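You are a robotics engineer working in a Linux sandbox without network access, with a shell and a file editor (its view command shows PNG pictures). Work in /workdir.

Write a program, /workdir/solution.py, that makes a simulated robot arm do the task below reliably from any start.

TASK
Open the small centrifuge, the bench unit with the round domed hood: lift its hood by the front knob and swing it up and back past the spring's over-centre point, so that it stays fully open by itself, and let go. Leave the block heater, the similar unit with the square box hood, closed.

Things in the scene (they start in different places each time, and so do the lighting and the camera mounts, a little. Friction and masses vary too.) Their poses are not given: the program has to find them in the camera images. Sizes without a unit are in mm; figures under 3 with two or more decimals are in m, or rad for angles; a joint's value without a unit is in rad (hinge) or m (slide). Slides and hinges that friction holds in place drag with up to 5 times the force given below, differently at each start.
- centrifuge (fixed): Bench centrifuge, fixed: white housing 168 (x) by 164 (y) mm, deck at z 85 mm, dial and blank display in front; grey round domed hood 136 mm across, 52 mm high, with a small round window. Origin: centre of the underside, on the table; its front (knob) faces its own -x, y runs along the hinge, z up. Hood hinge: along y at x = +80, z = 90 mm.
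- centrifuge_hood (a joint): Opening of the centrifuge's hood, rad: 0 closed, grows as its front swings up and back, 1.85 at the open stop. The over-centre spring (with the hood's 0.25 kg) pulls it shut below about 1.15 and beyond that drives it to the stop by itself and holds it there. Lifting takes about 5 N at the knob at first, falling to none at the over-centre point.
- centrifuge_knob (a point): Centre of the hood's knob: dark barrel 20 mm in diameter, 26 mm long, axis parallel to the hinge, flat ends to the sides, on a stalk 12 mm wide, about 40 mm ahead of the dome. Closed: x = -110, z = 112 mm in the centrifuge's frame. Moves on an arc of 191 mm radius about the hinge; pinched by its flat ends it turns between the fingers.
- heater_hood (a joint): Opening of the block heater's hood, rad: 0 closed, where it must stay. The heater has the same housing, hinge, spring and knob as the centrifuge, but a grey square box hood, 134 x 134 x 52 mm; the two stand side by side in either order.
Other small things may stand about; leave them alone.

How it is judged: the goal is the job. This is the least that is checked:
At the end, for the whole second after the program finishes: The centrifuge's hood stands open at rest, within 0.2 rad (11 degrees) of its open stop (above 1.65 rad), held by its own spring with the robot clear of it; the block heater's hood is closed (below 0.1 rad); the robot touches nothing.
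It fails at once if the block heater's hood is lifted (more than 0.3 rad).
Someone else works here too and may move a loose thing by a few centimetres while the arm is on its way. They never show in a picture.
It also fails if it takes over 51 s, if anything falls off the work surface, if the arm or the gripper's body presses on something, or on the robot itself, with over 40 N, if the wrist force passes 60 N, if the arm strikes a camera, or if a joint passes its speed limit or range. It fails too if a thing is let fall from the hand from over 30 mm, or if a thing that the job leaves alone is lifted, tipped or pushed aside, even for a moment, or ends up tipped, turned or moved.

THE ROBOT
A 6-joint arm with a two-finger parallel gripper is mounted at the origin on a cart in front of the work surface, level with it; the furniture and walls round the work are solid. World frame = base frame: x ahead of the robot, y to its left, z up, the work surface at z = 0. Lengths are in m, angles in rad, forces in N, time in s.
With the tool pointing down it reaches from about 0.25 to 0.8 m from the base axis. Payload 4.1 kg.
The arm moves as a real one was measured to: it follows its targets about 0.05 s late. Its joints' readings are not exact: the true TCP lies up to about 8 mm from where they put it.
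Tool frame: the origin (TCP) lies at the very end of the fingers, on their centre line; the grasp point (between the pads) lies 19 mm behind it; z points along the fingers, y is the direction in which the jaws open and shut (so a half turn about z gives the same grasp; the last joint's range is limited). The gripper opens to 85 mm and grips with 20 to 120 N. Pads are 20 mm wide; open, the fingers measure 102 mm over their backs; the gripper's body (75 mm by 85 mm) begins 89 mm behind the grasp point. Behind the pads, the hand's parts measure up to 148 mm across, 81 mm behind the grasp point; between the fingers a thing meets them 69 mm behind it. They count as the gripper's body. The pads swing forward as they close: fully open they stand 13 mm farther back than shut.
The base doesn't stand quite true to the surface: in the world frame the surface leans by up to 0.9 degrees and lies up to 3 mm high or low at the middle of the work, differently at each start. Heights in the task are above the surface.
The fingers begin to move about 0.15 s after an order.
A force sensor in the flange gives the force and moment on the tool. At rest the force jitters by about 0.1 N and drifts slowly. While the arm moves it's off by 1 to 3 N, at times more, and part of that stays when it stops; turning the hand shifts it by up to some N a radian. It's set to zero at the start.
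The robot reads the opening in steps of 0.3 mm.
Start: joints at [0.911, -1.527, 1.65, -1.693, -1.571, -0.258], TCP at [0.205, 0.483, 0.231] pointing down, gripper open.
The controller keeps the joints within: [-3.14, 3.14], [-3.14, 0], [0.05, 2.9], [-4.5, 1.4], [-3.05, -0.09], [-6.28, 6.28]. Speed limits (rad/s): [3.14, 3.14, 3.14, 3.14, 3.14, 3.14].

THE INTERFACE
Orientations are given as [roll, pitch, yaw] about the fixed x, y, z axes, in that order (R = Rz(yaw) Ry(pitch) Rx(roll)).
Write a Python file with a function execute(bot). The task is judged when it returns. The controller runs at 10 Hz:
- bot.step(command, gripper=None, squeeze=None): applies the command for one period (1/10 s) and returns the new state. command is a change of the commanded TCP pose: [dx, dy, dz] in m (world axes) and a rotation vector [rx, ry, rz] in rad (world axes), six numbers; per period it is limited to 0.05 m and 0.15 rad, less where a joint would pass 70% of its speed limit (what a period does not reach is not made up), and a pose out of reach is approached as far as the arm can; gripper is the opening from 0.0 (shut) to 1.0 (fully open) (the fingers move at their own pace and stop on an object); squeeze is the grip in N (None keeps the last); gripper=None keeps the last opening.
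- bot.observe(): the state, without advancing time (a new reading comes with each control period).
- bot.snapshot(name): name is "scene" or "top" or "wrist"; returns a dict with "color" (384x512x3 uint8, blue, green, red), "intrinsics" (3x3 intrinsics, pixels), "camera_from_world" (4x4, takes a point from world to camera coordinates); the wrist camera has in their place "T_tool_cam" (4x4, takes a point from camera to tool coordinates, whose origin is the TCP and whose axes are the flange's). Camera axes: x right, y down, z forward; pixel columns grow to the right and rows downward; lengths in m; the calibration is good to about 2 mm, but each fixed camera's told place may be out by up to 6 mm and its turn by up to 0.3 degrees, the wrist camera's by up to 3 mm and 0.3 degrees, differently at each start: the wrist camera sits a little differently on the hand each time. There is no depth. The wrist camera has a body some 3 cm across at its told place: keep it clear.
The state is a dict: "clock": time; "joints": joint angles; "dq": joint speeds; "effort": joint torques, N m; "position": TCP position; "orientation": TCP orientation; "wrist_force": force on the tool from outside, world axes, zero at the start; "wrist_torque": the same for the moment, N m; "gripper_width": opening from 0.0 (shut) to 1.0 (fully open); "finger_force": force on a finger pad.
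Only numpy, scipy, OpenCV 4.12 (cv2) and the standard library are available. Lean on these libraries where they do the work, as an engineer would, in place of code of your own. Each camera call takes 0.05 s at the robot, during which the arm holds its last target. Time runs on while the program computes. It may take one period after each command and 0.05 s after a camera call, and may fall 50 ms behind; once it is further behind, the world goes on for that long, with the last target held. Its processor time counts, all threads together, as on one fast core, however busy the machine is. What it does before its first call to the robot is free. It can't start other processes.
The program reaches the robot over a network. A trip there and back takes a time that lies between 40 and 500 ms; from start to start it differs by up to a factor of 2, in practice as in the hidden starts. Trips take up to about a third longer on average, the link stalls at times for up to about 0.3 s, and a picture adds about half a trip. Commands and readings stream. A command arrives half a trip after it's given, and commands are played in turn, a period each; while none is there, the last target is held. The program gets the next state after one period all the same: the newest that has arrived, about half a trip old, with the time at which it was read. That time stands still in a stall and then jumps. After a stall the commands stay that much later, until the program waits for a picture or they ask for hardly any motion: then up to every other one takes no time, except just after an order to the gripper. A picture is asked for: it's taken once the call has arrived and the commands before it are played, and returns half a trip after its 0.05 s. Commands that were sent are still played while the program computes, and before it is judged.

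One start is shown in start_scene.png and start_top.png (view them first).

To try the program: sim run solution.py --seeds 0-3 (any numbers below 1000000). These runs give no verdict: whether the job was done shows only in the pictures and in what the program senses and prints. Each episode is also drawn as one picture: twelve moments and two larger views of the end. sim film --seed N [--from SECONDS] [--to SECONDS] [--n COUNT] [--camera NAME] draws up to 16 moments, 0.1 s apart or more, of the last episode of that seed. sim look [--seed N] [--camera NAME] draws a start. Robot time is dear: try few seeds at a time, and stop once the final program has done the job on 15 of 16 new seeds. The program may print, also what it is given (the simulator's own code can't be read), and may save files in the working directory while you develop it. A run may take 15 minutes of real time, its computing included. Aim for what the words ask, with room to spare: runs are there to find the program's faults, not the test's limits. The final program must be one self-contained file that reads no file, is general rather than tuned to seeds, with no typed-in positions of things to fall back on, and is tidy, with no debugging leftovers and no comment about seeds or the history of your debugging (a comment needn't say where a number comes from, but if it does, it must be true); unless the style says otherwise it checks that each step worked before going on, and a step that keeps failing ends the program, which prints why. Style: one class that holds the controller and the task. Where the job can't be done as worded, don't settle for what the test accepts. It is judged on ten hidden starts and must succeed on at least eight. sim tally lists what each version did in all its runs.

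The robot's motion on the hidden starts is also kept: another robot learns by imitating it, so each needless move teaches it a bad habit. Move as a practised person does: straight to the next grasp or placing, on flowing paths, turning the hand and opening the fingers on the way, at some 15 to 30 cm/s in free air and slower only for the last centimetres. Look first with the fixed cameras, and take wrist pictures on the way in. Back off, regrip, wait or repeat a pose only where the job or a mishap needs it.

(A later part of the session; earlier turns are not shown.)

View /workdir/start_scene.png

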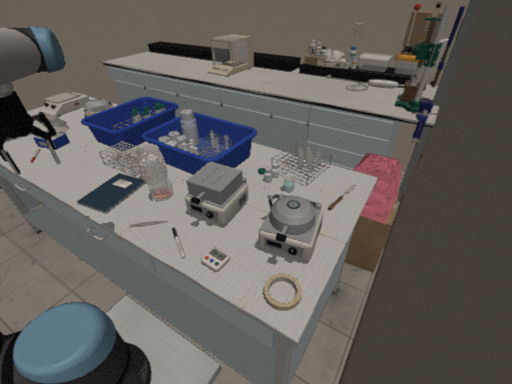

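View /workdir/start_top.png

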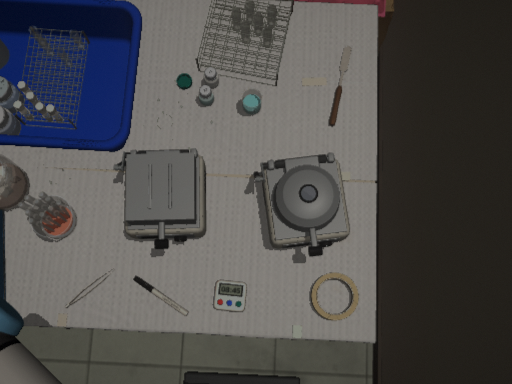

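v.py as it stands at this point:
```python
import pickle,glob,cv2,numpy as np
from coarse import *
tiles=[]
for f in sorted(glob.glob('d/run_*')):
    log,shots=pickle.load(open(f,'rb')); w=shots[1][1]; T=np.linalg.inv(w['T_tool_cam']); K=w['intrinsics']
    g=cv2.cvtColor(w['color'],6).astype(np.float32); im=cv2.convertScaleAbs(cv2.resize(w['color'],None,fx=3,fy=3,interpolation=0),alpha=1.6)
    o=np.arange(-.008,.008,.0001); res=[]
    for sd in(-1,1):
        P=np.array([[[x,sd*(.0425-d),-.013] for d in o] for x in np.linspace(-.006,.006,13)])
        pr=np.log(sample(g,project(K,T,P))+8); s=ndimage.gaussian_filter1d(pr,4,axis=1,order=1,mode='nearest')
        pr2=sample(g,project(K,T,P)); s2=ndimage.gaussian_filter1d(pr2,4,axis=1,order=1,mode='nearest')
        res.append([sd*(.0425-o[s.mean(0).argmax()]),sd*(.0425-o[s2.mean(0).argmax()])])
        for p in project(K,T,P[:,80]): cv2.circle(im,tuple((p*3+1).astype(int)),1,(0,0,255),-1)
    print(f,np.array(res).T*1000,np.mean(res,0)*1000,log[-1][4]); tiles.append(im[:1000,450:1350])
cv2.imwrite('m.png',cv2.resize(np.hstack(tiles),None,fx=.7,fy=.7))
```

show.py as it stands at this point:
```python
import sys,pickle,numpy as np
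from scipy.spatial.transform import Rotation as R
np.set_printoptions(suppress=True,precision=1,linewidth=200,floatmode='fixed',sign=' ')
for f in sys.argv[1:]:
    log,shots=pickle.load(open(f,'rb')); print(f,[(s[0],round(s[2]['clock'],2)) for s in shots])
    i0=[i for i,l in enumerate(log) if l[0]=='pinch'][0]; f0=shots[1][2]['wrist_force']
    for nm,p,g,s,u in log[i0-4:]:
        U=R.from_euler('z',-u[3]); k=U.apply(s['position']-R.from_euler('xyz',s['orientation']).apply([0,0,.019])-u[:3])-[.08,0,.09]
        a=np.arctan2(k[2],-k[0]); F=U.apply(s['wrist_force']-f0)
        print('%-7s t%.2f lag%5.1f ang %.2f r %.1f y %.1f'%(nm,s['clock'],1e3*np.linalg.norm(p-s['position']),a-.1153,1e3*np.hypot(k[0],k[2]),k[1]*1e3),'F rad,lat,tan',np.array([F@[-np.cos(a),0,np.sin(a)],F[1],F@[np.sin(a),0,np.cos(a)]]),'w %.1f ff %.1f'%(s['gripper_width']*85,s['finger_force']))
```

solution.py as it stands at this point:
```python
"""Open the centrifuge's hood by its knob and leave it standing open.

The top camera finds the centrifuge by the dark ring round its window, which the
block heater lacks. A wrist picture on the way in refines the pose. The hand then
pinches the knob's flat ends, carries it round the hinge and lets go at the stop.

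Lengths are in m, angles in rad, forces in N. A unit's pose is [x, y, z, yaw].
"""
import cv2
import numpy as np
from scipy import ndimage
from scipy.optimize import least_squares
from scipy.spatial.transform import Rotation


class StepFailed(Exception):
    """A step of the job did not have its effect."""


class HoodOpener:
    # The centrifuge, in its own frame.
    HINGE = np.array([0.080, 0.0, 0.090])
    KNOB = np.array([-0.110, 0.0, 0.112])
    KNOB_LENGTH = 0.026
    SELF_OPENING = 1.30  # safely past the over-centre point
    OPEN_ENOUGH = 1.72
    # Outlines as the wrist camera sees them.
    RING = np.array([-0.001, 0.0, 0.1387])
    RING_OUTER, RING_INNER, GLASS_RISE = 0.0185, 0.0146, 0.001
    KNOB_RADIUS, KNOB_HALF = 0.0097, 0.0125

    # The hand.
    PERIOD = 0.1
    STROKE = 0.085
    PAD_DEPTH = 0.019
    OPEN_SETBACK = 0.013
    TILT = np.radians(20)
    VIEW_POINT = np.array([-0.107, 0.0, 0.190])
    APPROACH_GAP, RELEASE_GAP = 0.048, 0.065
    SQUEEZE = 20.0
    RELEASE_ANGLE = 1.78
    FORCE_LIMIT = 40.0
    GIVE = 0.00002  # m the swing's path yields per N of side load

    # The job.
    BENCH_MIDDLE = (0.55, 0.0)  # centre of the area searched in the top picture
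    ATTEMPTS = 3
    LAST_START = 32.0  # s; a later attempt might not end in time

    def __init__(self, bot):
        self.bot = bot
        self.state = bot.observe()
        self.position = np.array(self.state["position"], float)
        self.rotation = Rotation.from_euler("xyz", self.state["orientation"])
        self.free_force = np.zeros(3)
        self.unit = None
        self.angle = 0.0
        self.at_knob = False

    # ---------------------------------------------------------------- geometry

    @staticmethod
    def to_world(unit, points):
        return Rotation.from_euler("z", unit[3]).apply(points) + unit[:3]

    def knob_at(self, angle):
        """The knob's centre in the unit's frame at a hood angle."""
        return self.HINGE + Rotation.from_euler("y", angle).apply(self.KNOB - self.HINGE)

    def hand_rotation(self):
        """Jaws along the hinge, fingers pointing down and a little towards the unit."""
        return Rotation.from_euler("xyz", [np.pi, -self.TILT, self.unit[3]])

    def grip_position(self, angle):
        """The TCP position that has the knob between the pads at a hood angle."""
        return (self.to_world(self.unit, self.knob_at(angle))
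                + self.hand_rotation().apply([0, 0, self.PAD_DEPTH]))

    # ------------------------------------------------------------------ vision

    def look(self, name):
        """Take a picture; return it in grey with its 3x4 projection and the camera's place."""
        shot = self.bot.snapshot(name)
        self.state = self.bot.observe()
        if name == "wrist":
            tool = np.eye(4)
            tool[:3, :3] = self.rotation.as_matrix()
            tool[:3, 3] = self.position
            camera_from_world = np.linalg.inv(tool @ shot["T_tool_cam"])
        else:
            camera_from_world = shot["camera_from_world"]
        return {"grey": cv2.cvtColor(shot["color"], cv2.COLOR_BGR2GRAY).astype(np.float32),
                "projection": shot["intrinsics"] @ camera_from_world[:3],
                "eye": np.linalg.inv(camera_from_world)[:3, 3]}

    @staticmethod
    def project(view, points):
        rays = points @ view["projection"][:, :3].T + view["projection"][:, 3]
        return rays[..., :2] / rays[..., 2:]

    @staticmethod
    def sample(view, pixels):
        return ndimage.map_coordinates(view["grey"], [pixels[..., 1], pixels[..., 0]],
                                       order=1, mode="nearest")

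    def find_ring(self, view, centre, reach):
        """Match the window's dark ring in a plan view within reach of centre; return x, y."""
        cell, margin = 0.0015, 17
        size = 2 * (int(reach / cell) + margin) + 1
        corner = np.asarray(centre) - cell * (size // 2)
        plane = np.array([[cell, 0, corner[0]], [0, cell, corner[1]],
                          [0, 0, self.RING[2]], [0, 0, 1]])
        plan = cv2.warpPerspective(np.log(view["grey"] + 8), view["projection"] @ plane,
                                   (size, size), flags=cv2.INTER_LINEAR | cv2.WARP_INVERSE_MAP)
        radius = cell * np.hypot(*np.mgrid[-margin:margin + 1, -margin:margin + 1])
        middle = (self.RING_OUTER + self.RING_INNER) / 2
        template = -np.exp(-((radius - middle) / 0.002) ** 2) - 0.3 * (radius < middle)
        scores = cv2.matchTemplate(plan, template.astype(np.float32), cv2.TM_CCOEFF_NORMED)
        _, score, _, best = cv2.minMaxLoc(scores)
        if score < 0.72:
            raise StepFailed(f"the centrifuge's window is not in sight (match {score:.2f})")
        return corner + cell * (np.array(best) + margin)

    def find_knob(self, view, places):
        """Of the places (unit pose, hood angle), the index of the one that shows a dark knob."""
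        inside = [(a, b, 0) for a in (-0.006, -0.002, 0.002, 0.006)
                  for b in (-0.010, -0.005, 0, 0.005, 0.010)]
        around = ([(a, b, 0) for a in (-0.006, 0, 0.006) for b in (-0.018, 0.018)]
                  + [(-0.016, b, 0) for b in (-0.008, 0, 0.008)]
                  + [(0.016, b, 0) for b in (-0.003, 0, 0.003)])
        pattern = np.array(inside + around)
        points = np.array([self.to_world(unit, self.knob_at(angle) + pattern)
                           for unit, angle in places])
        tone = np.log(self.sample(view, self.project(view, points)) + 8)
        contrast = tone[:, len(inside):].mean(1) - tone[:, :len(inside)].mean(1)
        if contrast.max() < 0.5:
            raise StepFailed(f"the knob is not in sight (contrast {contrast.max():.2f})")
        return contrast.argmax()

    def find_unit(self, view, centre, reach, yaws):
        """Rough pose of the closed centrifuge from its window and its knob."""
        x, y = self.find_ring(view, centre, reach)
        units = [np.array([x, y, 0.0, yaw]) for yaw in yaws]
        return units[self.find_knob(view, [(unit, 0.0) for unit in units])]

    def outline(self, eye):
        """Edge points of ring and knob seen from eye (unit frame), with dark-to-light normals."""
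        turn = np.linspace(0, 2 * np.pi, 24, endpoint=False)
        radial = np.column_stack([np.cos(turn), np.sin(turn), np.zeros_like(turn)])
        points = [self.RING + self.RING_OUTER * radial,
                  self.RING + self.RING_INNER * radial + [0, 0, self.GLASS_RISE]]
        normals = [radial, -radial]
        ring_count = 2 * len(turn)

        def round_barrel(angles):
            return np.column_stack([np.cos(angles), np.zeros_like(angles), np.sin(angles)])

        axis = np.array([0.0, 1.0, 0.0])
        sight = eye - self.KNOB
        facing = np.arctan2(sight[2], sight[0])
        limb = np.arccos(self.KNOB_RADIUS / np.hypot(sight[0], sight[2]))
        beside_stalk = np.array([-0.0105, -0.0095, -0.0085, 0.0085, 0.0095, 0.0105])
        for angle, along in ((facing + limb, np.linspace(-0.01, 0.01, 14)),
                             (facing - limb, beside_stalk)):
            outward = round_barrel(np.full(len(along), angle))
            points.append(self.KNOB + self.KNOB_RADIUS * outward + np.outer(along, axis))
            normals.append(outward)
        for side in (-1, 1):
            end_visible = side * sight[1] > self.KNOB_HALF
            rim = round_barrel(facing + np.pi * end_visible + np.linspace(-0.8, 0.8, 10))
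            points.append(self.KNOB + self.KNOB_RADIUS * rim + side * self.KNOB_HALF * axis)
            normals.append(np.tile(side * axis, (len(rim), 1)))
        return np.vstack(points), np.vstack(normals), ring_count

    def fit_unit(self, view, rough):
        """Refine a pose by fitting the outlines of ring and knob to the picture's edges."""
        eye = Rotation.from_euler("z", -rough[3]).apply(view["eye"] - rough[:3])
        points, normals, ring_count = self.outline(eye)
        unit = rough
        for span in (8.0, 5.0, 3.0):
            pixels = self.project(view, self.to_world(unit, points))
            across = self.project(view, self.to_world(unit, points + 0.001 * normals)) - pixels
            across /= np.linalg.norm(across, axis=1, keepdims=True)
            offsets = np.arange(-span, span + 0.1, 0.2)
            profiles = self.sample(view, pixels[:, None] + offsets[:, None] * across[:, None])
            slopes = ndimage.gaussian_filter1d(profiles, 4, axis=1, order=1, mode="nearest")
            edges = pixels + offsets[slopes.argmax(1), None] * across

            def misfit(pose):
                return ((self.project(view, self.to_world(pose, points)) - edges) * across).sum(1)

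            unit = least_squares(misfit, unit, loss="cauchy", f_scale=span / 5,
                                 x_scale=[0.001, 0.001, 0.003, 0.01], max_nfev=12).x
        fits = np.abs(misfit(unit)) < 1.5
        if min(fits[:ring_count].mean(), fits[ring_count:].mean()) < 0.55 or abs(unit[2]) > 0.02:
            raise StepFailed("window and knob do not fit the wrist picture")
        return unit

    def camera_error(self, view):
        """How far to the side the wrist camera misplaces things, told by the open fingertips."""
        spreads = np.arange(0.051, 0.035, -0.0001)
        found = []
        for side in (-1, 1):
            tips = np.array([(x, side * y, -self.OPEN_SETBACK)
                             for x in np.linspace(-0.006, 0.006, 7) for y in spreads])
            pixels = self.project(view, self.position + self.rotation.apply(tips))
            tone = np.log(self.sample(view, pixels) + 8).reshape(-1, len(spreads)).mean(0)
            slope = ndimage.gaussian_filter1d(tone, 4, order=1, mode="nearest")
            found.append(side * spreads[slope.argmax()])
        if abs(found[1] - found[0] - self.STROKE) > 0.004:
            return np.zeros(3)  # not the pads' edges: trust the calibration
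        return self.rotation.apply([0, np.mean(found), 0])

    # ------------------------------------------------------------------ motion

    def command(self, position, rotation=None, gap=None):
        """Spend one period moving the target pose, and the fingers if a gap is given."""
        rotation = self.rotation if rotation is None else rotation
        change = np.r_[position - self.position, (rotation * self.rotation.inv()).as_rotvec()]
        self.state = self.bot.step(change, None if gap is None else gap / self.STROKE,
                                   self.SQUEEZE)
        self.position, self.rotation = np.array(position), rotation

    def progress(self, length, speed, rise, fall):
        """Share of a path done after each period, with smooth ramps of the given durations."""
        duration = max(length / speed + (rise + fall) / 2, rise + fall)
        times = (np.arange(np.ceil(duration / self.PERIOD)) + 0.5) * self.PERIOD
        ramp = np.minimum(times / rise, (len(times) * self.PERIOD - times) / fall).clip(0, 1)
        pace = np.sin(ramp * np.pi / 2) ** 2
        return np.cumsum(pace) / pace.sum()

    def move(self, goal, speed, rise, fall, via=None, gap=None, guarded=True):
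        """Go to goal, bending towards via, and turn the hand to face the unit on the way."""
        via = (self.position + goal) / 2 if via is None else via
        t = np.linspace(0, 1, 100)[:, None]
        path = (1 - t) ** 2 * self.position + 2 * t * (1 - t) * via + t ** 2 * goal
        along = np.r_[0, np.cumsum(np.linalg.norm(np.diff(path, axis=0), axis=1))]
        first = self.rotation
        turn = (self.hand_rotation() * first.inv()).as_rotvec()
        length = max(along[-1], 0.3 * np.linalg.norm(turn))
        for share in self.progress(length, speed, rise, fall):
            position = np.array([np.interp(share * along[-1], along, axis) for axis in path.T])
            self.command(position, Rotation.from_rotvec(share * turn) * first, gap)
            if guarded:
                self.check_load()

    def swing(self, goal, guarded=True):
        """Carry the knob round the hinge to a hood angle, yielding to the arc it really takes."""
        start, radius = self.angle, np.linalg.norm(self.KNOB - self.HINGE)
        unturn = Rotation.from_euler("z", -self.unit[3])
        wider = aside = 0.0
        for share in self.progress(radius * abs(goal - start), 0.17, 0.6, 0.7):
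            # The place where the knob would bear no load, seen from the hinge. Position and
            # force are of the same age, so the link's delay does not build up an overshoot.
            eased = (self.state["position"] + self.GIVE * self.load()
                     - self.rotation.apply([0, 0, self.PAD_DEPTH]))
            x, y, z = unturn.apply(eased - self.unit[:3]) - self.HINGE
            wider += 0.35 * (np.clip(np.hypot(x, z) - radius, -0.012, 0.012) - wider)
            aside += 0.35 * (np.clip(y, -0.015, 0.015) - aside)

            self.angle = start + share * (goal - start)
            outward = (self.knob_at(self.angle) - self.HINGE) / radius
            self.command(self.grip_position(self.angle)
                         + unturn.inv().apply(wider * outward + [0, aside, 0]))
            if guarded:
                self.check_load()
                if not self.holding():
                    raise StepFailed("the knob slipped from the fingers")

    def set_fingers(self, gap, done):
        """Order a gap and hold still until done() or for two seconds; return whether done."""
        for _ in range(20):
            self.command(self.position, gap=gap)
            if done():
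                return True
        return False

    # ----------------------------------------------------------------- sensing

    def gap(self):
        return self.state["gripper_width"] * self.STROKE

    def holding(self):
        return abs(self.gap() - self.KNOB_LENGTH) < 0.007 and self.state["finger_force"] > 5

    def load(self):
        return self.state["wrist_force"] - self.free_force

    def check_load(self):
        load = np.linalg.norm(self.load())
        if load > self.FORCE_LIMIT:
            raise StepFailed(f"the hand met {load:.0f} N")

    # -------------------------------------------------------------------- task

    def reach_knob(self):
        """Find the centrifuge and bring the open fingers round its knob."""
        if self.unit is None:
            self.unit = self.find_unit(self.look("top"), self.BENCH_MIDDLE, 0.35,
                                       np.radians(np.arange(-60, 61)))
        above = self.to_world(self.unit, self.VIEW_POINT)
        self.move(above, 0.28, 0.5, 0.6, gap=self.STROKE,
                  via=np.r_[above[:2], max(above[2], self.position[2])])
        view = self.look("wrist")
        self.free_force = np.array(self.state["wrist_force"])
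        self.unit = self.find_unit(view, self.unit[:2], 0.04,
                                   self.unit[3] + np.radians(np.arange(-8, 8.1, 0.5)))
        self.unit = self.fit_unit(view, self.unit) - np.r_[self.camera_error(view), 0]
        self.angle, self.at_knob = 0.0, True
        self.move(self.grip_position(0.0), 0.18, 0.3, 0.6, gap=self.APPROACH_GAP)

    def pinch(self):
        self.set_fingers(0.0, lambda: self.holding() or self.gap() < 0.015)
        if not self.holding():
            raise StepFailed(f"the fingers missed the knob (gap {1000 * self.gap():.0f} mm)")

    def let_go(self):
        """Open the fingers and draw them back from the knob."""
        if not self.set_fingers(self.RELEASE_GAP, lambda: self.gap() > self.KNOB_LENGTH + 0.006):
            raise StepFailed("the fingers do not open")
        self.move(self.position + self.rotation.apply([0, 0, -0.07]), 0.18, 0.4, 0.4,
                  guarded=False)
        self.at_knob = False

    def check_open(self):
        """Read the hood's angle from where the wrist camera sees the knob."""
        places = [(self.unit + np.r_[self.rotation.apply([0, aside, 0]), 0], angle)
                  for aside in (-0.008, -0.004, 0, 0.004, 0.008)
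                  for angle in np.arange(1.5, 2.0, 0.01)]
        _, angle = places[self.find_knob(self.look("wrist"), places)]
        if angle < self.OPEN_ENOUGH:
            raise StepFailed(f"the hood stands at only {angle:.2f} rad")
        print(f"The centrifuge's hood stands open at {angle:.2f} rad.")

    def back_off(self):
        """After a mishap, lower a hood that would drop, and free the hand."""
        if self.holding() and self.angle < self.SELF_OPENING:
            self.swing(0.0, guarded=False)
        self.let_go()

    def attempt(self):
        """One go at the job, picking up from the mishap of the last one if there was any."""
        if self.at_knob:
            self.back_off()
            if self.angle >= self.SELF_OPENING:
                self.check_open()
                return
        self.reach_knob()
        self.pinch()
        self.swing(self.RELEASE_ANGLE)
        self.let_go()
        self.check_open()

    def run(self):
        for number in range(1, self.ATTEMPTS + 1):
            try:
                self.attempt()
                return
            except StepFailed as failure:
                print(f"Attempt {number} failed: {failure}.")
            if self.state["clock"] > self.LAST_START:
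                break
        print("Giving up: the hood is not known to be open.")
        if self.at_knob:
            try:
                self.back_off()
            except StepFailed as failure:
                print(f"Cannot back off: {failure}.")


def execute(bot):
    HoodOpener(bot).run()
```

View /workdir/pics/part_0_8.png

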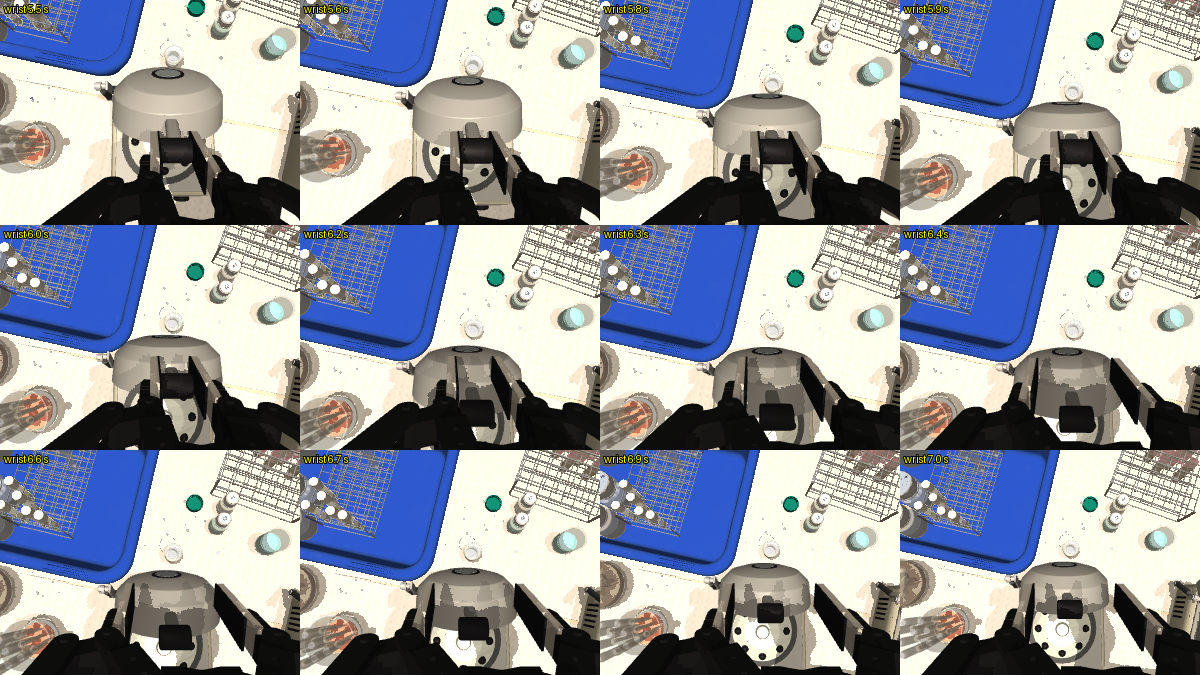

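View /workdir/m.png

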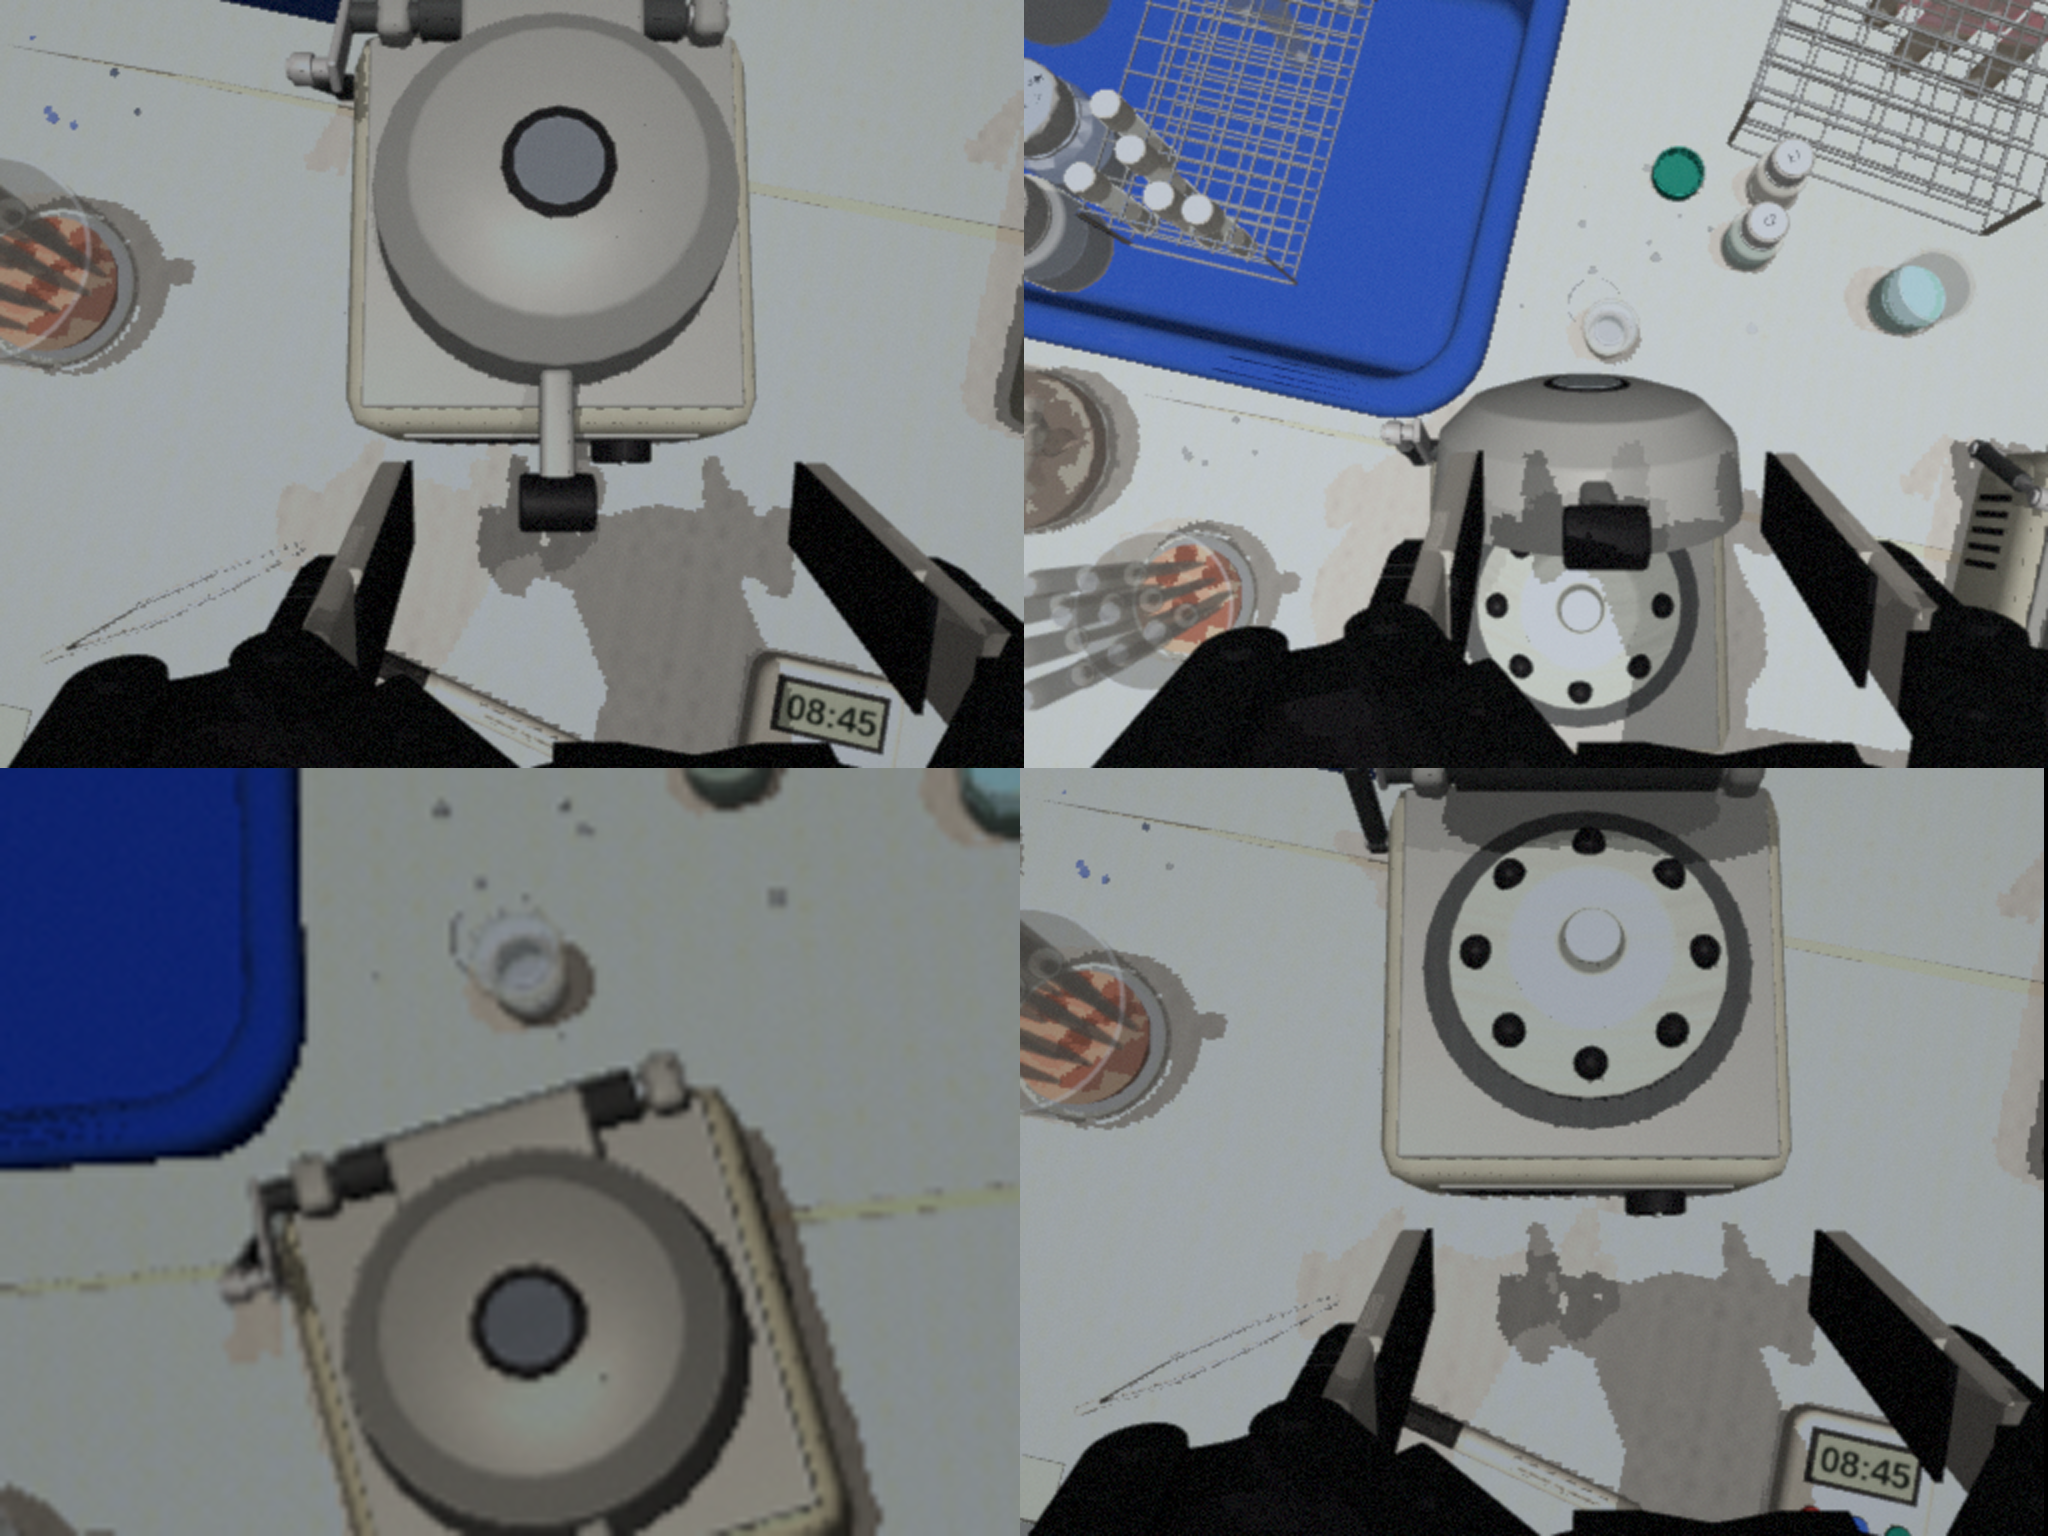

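```bash
cd /workdir; cat > v.py <<'E'
import pickle,glob,cv2,numpy as np
from solution import *
def mk(sh):
    class B:
        def observe(s): return sh[2]
        def snapshot(s,n): return sh[1]
    h=HoodOpener(B()); h.position=sh[3]; h.rotation=Rotation.from_matrix(sh[4]); h.unit=sh[5]; return h,h.look(sh[0])
log,sh=pickle.load(open('d/run_1799213443893.pkl','rb'))
for z in(.08,.10,.12,.14,.16):
  o=[]
  for s in(sh[0],sh[2]):
    h,v=mk(s); c=s[1]['color'].astype(int); m=((c[...,0]>1.8*c[...,2]+10)&(c[...,0]>1.4*c[...,1])).astype(np.uint8)
    n,l,st,_=cv2.connectedComponentsWithStats(m); yy,xx=np.nonzero(l==1+st[1:,4].argmax())
    P=v['projection']; w=np.linalg.solve(np.c_[P[:,:2],P[:,2]*z+P[:,3]],np.stack([xx,yy,xx*0+1])); w=w[:2]/w[2]
    k=(w[0]<.8)&(w[1]<.4); o.append((w[0][k].min().round(3),w[1][k].min().round(3)))
  print(z,np.array(o).ravel())
u=sh[2][5]; t=np.linspace(0,6.28,200)
dome=np.vstack([np.c_[r*np.cos(t),r*np.sin(t),0*t+z] for r,z in((.068,.087),(.068,.1),(.066,.115),(.055,.128),(.02,.139))])
for a in(1.1,1.2,1.3,1.4,1.6,1.85):
    p=h.to_world(u,h.HINGE+Rotation.from_euler('y',a).apply(dome-h.HINGE))
    print(a,[round(1e3*np.minimum(q[:,0]-.632,q[:,1]-.236).max()) for q in (p[p[:,2]<zz] for zz in(.12,.14,.16))])
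for f in sorted(glob.glob('d/old/run*')+glob.glob('d/run*')):
  for s in pickle.load(open(f,'rb'))[1][2:3]:
    h,v=mk(s); import solution
    places=[(h.unit+np.r_[h.rotation.apply([0,b,0]),0],a) for b in(-.008,-.004,0,.004,.008) for a in np.arange(1.1,2,.01)]
    import sys
    def tr(fr,ev,arg):
        if ev=='return' and fr.f_code.co_name=='find_knob': c=fr.f_locals['contrast'].reshape(5,-1).max(0); a=np.arange(1.1,2,.01); print(f,a[c.argmax()].round(2),c.max().round(2),'other',c[abs(a-a[c.argmax()])>.15].max().round(2))
    sys.setprofile(tr); h.find_knob(v,places); sys.setprofile(None)
E
python3 v.py
```

```text
0.08 [0.64  0.244 0.622 0.247]
0.1 [0.634 0.241 0.622 0.245]
0.12 [0.629 0.237 0.621 0.243]
0.14 [0.623 0.233 0.621 0.241]
0.16 [0.618 0.229 0.621 0.239]
1.1 [-13, -4, -1]
1.2 [-11, -2, 2]
1.3 [-9, 1, 6]
1.4 [-5, 4, 10]
1.6 [1, 11, 15]
1.85 [10, 23, 27]
d/old/run_1799213256809.pkl 1.86 1.64 other 0.92
d/old/run_1799213257154.pkl 1.85 1.45 other 0.91
d/old/run_1799213353420.pkl 1.86 1.03 other 0.44
d/old/run_1799213353500.pkl 1.85 1.59 other 0.81
d/old/run_1799213353897.pkl 1.82 1.39 other 0.76
d/run_1799213440299.pkl 1.83 1.58 other 0.67
d/run_1799213440498.pkl 1.85 1.5 other 0.64
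d/run_1799213443893.pkl 1.3 1.49 other 0.49
```

```bash
cd /workdir; python3 - <<'E'
s=open('solution.py').read()
s=s.replace('''    """A step of the job did not have its effect."""
''','''    """A step of the job did not have its effect. If final, another try would not help."""

    def __init__(self, reason, final=False):
        super().__init__(reason)
        self.final = final
''')
s=s.replace('''    SELF_OPENING = 1.30  # safely past the over-centre point
''','''    OVER_CENTRE = 1.15
''').replace("RELEASE_ANGLE = 1.78","RELEASE_ANGLE = 1.76")
s=s.replace('''    FORCE_LIMIT = 40.0
''','''    FORCE_LIMIT = 40.0
    BLOCKING_FORCE = 25.0
''')
s=s.replace('''    def find_knob(self, view, places):
        """Of the places (unit pose, hood angle), the index of the one that shows a dark knob."""
''','''    def find_knob(self, view, places):
        """The place (unit pose, hood angle) that best shows a dark knob, and its log contrast."""
''').replace('''        if contrast.max() < 0.5:
            raise StepFailed(f"the knob is not in sight (contrast {contrast.max():.2f})")
        return contrast.argmax()
''','''        return places[contrast.argmax()], contrast.max()
''').replace('''        units = [np.array([x, y, 0.0, yaw]) for yaw in yaws]
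        return units[self.find_knob(view, [(unit, 0.0) for unit in units])]
''','''        places = [(np.array([x, y, 0.0, yaw]), 0.0) for yaw in yaws]
        (unit, _), contrast = self.find_knob(view, places)
        if contrast < 0.5:
            raise StepFailed(f"the knob is not in sight (contrast {contrast:.2f})")
        return unit
''')
s=s.replace('''            if guarded:
                self.check_load()
                if not self.holding():
''','''            if guarded:
                resistance = -unturn.apply(self.load()) @ np.cross([0, 1, 0], outward)
                if resistance > self.BLOCKING_FORCE:
                    raise StepFailed(f"something blocks the hood ({resistance:.0f} N)", final=True)
                self.check_load()
                if not self.holding():
''')
a=s.index('    def reach_knob'); 
s=s[:a]+'''    def locate(self):
        """Find the closed centrifuge from above, go to it and take a closer look."""
        if self.unit is None:
            self.unit = self.find_unit(self.look("top"), self.BENCH_MIDDLE, 0.35,
                                       np.radians(np.arange(-60, 61)))
        above = self.to_world(self.unit, self.VIEW_POINT)
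        self.move(above, 0.28, 0.5, 0.6, gap=self.STROKE,
                  via=np.r_[above[:2], max(above[2], self.position[2])])
        view = self.look("wrist")
        self.free_force = np.array(self.state["wrist_force"])
        self.unit = self.find_unit(view, self.unit[:2], 0.04,
                                   self.unit[3] + np.radians(np.arange(-8, 8.1, 0.5)))
        self.unit = self.fit_unit(view, self.unit) - np.r_[self.camera_error(view), 0]

    def grasp(self):
        """Bring the fingers round the knob and pinch its flat ends."""
        self.at_knob = True
        self.move(self.grip_position(self.angle), 0.18, 0.3, 0.6, gap=self.APPROACH_GAP)
        self.set_fingers(0.0, lambda: self.holding() or self.gap() < 0.015)
        if not self.holding():
            raise StepFailed(f"the fingers missed the knob (gap {1000 * self.gap():.0f} mm)")

    def let_go(self):
        """Release the knob and draw back; a hood that would drop is lowered first."""
        if self.holding() and 0 < self.angle < self.OVER_CENTRE:
            self.swing(0.0, guarded=False)
        if not self.set_fingers(self.RELEASE_GAP, lambda: self.gap() > self.KNOB_LENGTH + 0.006):
            raise StepFailed("the fingers do not open", final=True)
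        self.move(self.position + self.rotation.apply([0, 0, -0.07]), 0.18, 0.4, 0.4,
                  guarded=False)
        self.at_knob = False

    def read_angle(self):
        """The released hood's angle as the wrist camera sees it; 0 if its knob is not up."""
        if self.angle < self.OVER_CENTRE - 0.1:
            return 0.0
        places = [(self.unit + np.r_[self.rotation.apply([0, aside, 0]), 0], angle)
                  for aside in (-0.008, -0.004, 0, 0.004, 0.008)
                  for angle in np.arange(self.angle - 0.35, 2.0, 0.01)]
        (_, angle), contrast = self.find_knob(self.look("wrist"), places)
        return angle if contrast > 0.7 else 0.0

    def attempt(self):
        """One go at the job from where the hood stands. It ends with the hand off the knob."""
        try:
            if self.angle == 0:
                self.locate()
            self.grasp()
            self.swing(self.RELEASE_ANGLE)
        finally:
            if self.at_knob:
                self.let_go()
                self.angle = self.read_angle()
        if self.angle < self.OPEN_ENOUGH:
            raise StepFailed("the hood is not seen to stay open")

    def run(self):
        for number in range(1, self.ATTEMPTS + 1):
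            try:
                self.attempt()
            except StepFailed as failure:
                print(f"Attempt {number}: {failure}.")
                if failure.final or self.state["clock"] > self.LAST_START:
                    break
            if self.angle >= self.OPEN_ENOUGH:
                break
        if self.angle >= self.OPEN_ENOUGH:
            print(f"Done: the centrifuge's hood stands open at {self.angle:.2f} rad.")
        elif self.angle > 0:
            print(f"Giving up: the hood stands at only {self.angle:.2f} rad.")
        else:
            print("Giving up: the hood is not open.")


def execute(bot):
    HoodOpener(bot).run()
'''
open('solution.py','w').write(s)
E
sed -i "s/l\[0\]=='pinch'/l[0]=='grasp'/" show.py
mv d/run_* d/old; cat solution.py hook.py > dev.py
cat solution.py hook.py > fault.py; cat >> fault.py <<'E'
class Opener(HoodOpener):
    n=0
    def locate(s):
        super().locate(); s.n+=1
        if s.n==1: s.unit=s.unit+[-.03,0,.02,0]
    def check_load(s):
        if s.n==2 and s.angle>.5: s.n=2.5; raise StepFailed('injected')
        super().check_load()
E
sim run dev.py --seeds 8; sim run fault.py --seeds 1
```

```text
seed 8: ran (8.51 s)
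  peaks (forces smoothed over 0.04 s; joint_speed as a share of its limit): {'wrist_N': 45.01, 'joint_speed': 0.22}
  printed:
    Attempt 1: something blocks the hood (39 N).
    Giving up: the hood stands at only 1.30 rad.
    d/run_1799213679721.pkl [ 0.54977646  0.17243701 -0.00100123  0.20960141]
seed 8 drawn, picture: /workdir/pics/film_14_8.png
1 run
seed 1: ran (20.36 s)
  peaks (forces smoothed over 0.04 s; joint_speed as a share of its limit): {'wrist_N': 37.24, 'joint_speed': 0.31}
  printed:
    Attempt 1: the fingers missed the knob (gap 8 mm).
    Attempt 2: injected.
    Done: the centrifuge's hood stands open at 1.86 rad.
    d/run_1799213720168.pkl [ 5.51720678e-01 -1.31971097e-01  1.04388932e-04  3.24729298e-01]
seed 1 drawn, picture: /workdir/pics/film_15_1.png
1 run
```

```bash
cd /workdir; python3 show.py d/run_1799213720168.pkl | awk '{print}' | cut -c1-110 | awk 'NR%2==1' | head -90
```

View /workdir/pics/film_15_1.png

```text
d/run_1799213720168.pkl [('top', 0.12), ('wrist', 3.38), ('wrist', 7.35), ('wrist', 13.52), ('wrist', 19.02)]
move    t4.08 lag  8.8 ang 0.06 r 189.1 y -1.2 F rad,lat,tan [-0.1  0.0 -0.7] w 48.1 ff 0.0
move    t4.28 lag  0.8 ang 0.00 r 191.1 y -0.1 F rad,lat,tan [-0.0  0.1 -0.3] w 48.1 ff 0.0
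grasp   t4.48 lag  0.0 ang -0.00 r 191.3 y 0.0 F rad,lat,tan [ 0.2  0.2  0.2] w 48.1 ff 0.0
grasp   t4.68 lag  0.0 ang 0.00 r 191.3 y -0.0 F rad,lat,tan [-0.2  0.5 -0.0] w 23.3 ff 0.0
let_go  t4.88 lag  0.0 ang 0.00 r 191.3 y -0.0 F rad,lat,tan [ 0.2  0.1 -0.4] w 0.0 ff 0.0
let_go  t5.08 lag  0.0 ang -0.00 r 191.3 y 0.0 F rad,lat,tan [ 0.2  0.5  0.1] w 9.8 ff 0.0
let_go  t5.28 lag  0.0 ang -0.00 r 191.3 y 0.0 F rad,lat,tan [ 0.2  0.3 -0.1] w 39.4 ff 0.0
move    t5.48 lag  5.5 ang 0.00 r 191.5 y 0.0 F rad,lat,tan [-0.5  0.3 -0.8] w 64.8 ff 0.0
move    t5.68 lag 19.4 ang 0.07 r 198.8 y 0.1 F rad,lat,tan [-1.3  0.1 -1.6] w 65.1 ff 0.0
move    t5.89 lag 14.2 ang 0.21 r 218.1 y -0.1 F rad,lat,tan [ 0.3  0.4 -0.3] w 65.1 ff 0.0
move    t6.08 lag  1.6 ang 0.27 r 230.1 y -0.2 F rad,lat,tan [-0.2 -0.8  1.0] w 65.1 ff 0.0
move    t6.28 lag  1.3 ang 0.27 r 231.2 y 0.0 F rad,lat,tan [-0.2  0.2 -1.2] w 65.1 ff 0.0
move    t6.48 lag  5.9 ang 0.29 r 230.4 y 0.0 F rad,lat,tan [-0.6 -0.5 -1.2] w 85.0 ff 0.0
move    t6.68 lag  7.8 ang 0.34 r 228.6 y -0.0 F rad,lat,tan [ 0.8 -0.5 -1.0] w 85.0 ff 0.0
move    t6.88 lag  5.3 ang 0.39 r 227.2 y -0.0 F rad,lat,tan [-0.8  0.1 -0.2] w 85.0 ff 0.0
move    t7.08 lag  1.4 ang 0.43 r 226.7 y -0.0 F rad,lat,tan [ 0.1 -0.5  0.3] w 85.0 ff 0.0
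move    t7.45 lag  1.1 ang 0.44 r 261.2 y 8.9 F rad,lat,tan [ 0.2 -0.5 -0.2] w 85.0 ff 0.0
move    t7.65 lag 16.3 ang 0.42 r 255.5 y 8.3 F rad,lat,tan [-0.2 -0.8 -1.1] w 74.2 ff 0.0
move    t7.86 lag 19.3 ang 0.34 r 235.5 y 6.1 F rad,lat,tan [ 0.4  0.1 -0.4] w 48.1 ff 0.0
move    t8.05 lag 20.3 ang 0.23 r 216.5 y 3.8 F rad,lat,tan [ 0.6  1.4 -0.7] w 48.1 ff 0.0
move    t8.26 lag 12.8 ang 0.10 r 200.2 y 1.6 F rad,lat,tan [ 0.5 -0.6 -0.5] w 48.1 ff 0.0
move    t8.45 lag  3.9 ang 0.02 r 192.9 y 0.4 F rad,lat,tan [-0.9 -0.1 -0.3] w 48.1 ff 0.0
grasp   t8.65 lag  0.1 ang -0.00 r 191.3 y 0.1 F rad,lat,tan [ 0.2  0.0  0.2] w 48.1 ff 0.0
grasp   t8.86 lag  0.0 ang -0.00 r 191.3 y 0.0 F rad,lat,tan [ 0.4 -0.0  0.2] w 38.3 ff 0.0
swing   t9.05 lag  0.5 ang 0.00 r 191.4 y -0.7 F rad,lat,tan [ 1.1 -6.3  0.4] w 24.7 ff 22.8
swing   t9.25 lag  6.8 ang 0.01 r 191.4 y -0.7 F rad,lat,tan [-5.3 -6.6 -5.7] w 24.7 ff 22.0
swing   t9.45 lag 17.1 ang 0.08 r 191.3 y -0.9 F rad,lat,tan [-8.3 -7.2 -6.8] w 24.7 ff 21.6
swing   t9.65 lag 21.1 ang 0.23 r 191.0 y -1.2 F rad,lat,tan [-12.4 -10.1  -6.3] w 24.7 ff 21.2
swing   t9.84 lag 22.6 ang 0.40 r 190.8 y -1.5 F rad,lat,tan [-11.0 -10.4  -5.2] w 24.7 ff 21.0
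swing   t10.05 lag  2.6 ang 0.52 r 190.8 y -1.5 F rad,lat,tan [-18.5 -16.4  -3.7] w 24.7 ff 20.6
swing   t10.25 lag 11.0 ang 0.48 r 190.8 y -1.8 F rad,lat,tan [-1.9 -6.4 -1.0] w 24.7 ff 21.9
swing   t10.44 lag 19.4 ang 0.38 r 190.9 y -1.8 F rad,lat,tan [ 7.6  0.8  0.2] w 24.7 ff 22.6
swing   t10.65 lag 17.1 ang 0.22 r 191.0 y -1.6 F rad,lat,tan [ 6.4  3.2 -2.0] w 24.7 ff 22.6
swing   t10.85 lag  9.9 ang 0.08 r 191.3 y -1.3 F rad,lat,tan [ 5.7  4.5 -1.6] w 24.7 ff 22.4
swing   t11.05 lag  2.3 ang 0.01 r 191.5 y -1.1 F rad,lat,tan [ 3.5  1.9 -2.0] w 24.7 ff 22.2
let_go  t11.25 lag  0.9 ang 0.00 r 191.5 y -1.3 F rad,lat,tan [ 21.1  13.5  26.9] w 24.7 ff 25.6
let_go  t11.45 lag  0.4 ang 0.00 r 191.4 y -1.2 F rad,lat,tan [-0.1 -0.8 -0.1] w 33.1 ff 0.0
move    t11.65 lag  5.6 ang 0.00 r 191.7 y -1.2 F rad,lat,tan [-0.4 -0.8  0.0] w 63.1 ff 0.0
move    t11.85 lag 20.5 ang 0.07 r 198.5 y -1.1 F rad,lat,tan [ 0.2 -0.6  0.6] w 65.1 ff 0.0
move    t12.05 lag 16.9 ang 0.20 r 216.6 y -1.3 F rad,lat,tan [-0.8 -0.7 -0.0] w 65.1 ff 0.0
move    t12.25 lag  1.9 ang 0.27 r 230.0 y -1.3 F rad,lat,tan [-0.1  0.4  0.0] w 65.1 ff 0.0
move    t12.45 lag  1.3 ang 0.27 r 231.4 y -1.2 F rad,lat,tan [ 0.0 -0.5  0.2] w 65.1 ff 0.0
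move    t12.65 lag  6.2 ang 0.29 r 230.6 y -1.0 F rad,lat,tan [ 0.3  0.3  0.5] w 85.0 ff 0.0
move    t12.85 lag  8.4 ang 0.34 r 228.8 y -0.7 F rad,lat,tan [-0.7  0.1 -0.0] w 85.0 ff 0.0
move    t13.05 lag  5.7 ang 0.39 r 227.3 y -0.3 F rad,lat,tan [ 0.5  0.2 -0.0] w 85.0 ff 0.0
move    t13.25 lag  1.6 ang 0.42 r 226.7 y -0.1 F rad,lat,tan [-0.6  0.3  0.4] w 85.0 ff 0.0
move    t13.62 lag  1.1 ang 0.43 r 226.5 y 0.5 F rad,lat,tan [-0.1 -0.2 -0.0] w 85.0 ff 0.0
move    t13.82 lag 17.5 ang 0.40 r 221.9 y 0.4 F rad,lat,tan [-0.7 -1.0  0.1] w 74.2 ff 0.0
move    t14.02 lag 20.6 ang 0.27 r 207.2 y 0.2 F rad,lat,tan [-0.2 -1.0 -0.5] w 48.1 ff 0.0
move    t14.22 lag 13.8 ang 0.12 r 196.1 y 0.1 F rad,lat,tan [-0.0 -0.7  0.1] w 48.1 ff 0.0
move    t14.43 lag  3.3 ang 0.02 r 191.9 y 0.1 F rad,lat,tan [-0.7 -0.3 -1.2] w 48.1 ff 0.0
grasp   t14.62 lag  0.1 ang -0.00 r 191.3 y 0.0 F rad,lat,tan [-0.3  0.2  0.0] w 48.1 ff 0.0
grasp   t14.81 lag  0.0 ang -0.00 r 191.3 y 0.0 F rad,lat,tan [-0.4 -0.1 -0.1] w 40.8 ff 0.0
swing   t15.02 lag  0.3 ang 0.00 r 191.4 y -0.3 F rad,lat,tan [ 2.1 -2.8  2.4] w 24.7 ff 22.5
swing   t15.22 lag  6.9 ang 0.01 r 191.4 y -0.3 F rad,lat,tan [-4.9 -4.8 -6.5] w 24.7 ff 21.6
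swing   t15.42 lag 17.2 ang 0.08 r 191.2 y -0.4 F rad,lat,tan [-8.9 -7.4 -5.8] w 24.7 ff 21.2
swing   t15.62 lag 21.2 ang 0.23 r 191.0 y -0.7 F rad,lat,tan [-11.2  -8.0  -6.0] w 24.7 ff 20.9
swing   t15.82 lag 28.1 ang 0.37 r 190.8 y -1.0 F rad,lat,tan [-10.4  -8.6  -7.4] w 24.7 ff 20.8
swing   t16.02 lag 26.9 ang 0.55 r 190.6 y -1.4 F rad,lat,tan [-7.1 -8.8 -5.5] w 24.7 ff 20.8
swing   t16.22 lag 28.4 ang 0.71 r 190.5 y -1.8 F rad,lat,tan [-3.1 -7.8 -5.5] w 24.7 ff 21.1
swing   t16.42 lag 28.3 ang 0.88 r 190.4 y -2.2 F rad,lat,tan [-1.0 -6.4 -3.8] w 24.7 ff 21.3
swing   t16.62 lag 28.1 ang 1.05 r 190.4 y -2.6 F rad,lat,tan [ 0.4 -5.6 -2.0] w 24.7 ff 21.5
swing   t16.82 lag 28.0 ang 1.23 r 190.5 y -2.9 F rad,lat,tan [ 1.1 -4.0 -2.1] w 24.7 ff 21.7
swing   t17.02 lag 27.7 ang 1.40 r 190.7 y -3.3 F rad,lat,tan [ 3.0 -4.8 -0.5] w 24.7 ff 21.8
swing   t17.22 lag 21.9 ang 1.57 r 191.0 y -3.6 F rad,lat,tan [ 2.6 -3.9  0.1] w 24.7 ff 21.9
swing   t17.41 lag 11.0 ang 1.69 r 191.2 y -3.8 F rad,lat,tan [ 3.2 -4.2  0.5] w 24.7 ff 22.0
swing   t17.62 lag  1.4 ang 1.75 r 191.5 y -3.9 F rad,lat,tan [ 3.2 -2.2  1.3] w 24.7 ff 21.9
let_go  t17.82 lag  0.4 ang 1.76 r 191.5 y -3.9 F rad,lat,tan [ 1.9 -1.4  1.2] w 24.7 ff 21.8
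let_go  t18.02 lag  0.0 ang 1.76 r 191.2 y -3.7 F rad,lat,tan [-0.1  0.2 -0.5] w 41.8 ff 0.0
move    t18.22 lag  5.9 ang 1.76 r 191.3 y -3.8 F rad,lat,tan [ 0.2  0.1 -0.4] w 64.8 ff 0.0
move    t18.42 lag 25.7 ang 1.73 r 198.6 y -3.7 F rad,lat,tan [-1.2 -0.5  0.5] w 65.1 ff 0.0
move    t18.62 lag 22.5 ang 1.65 r 225.5 y -3.8 F rad,lat,tan [-0.9 -0.9 -0.2] w 65.1 ff 0.0
move    t18.82 lag  3.5 ang 1.60 r 247.4 y -3.9 F rad,lat,tan [ 0.6 -0.4  0.3] w 65.1 ff 0.0
```

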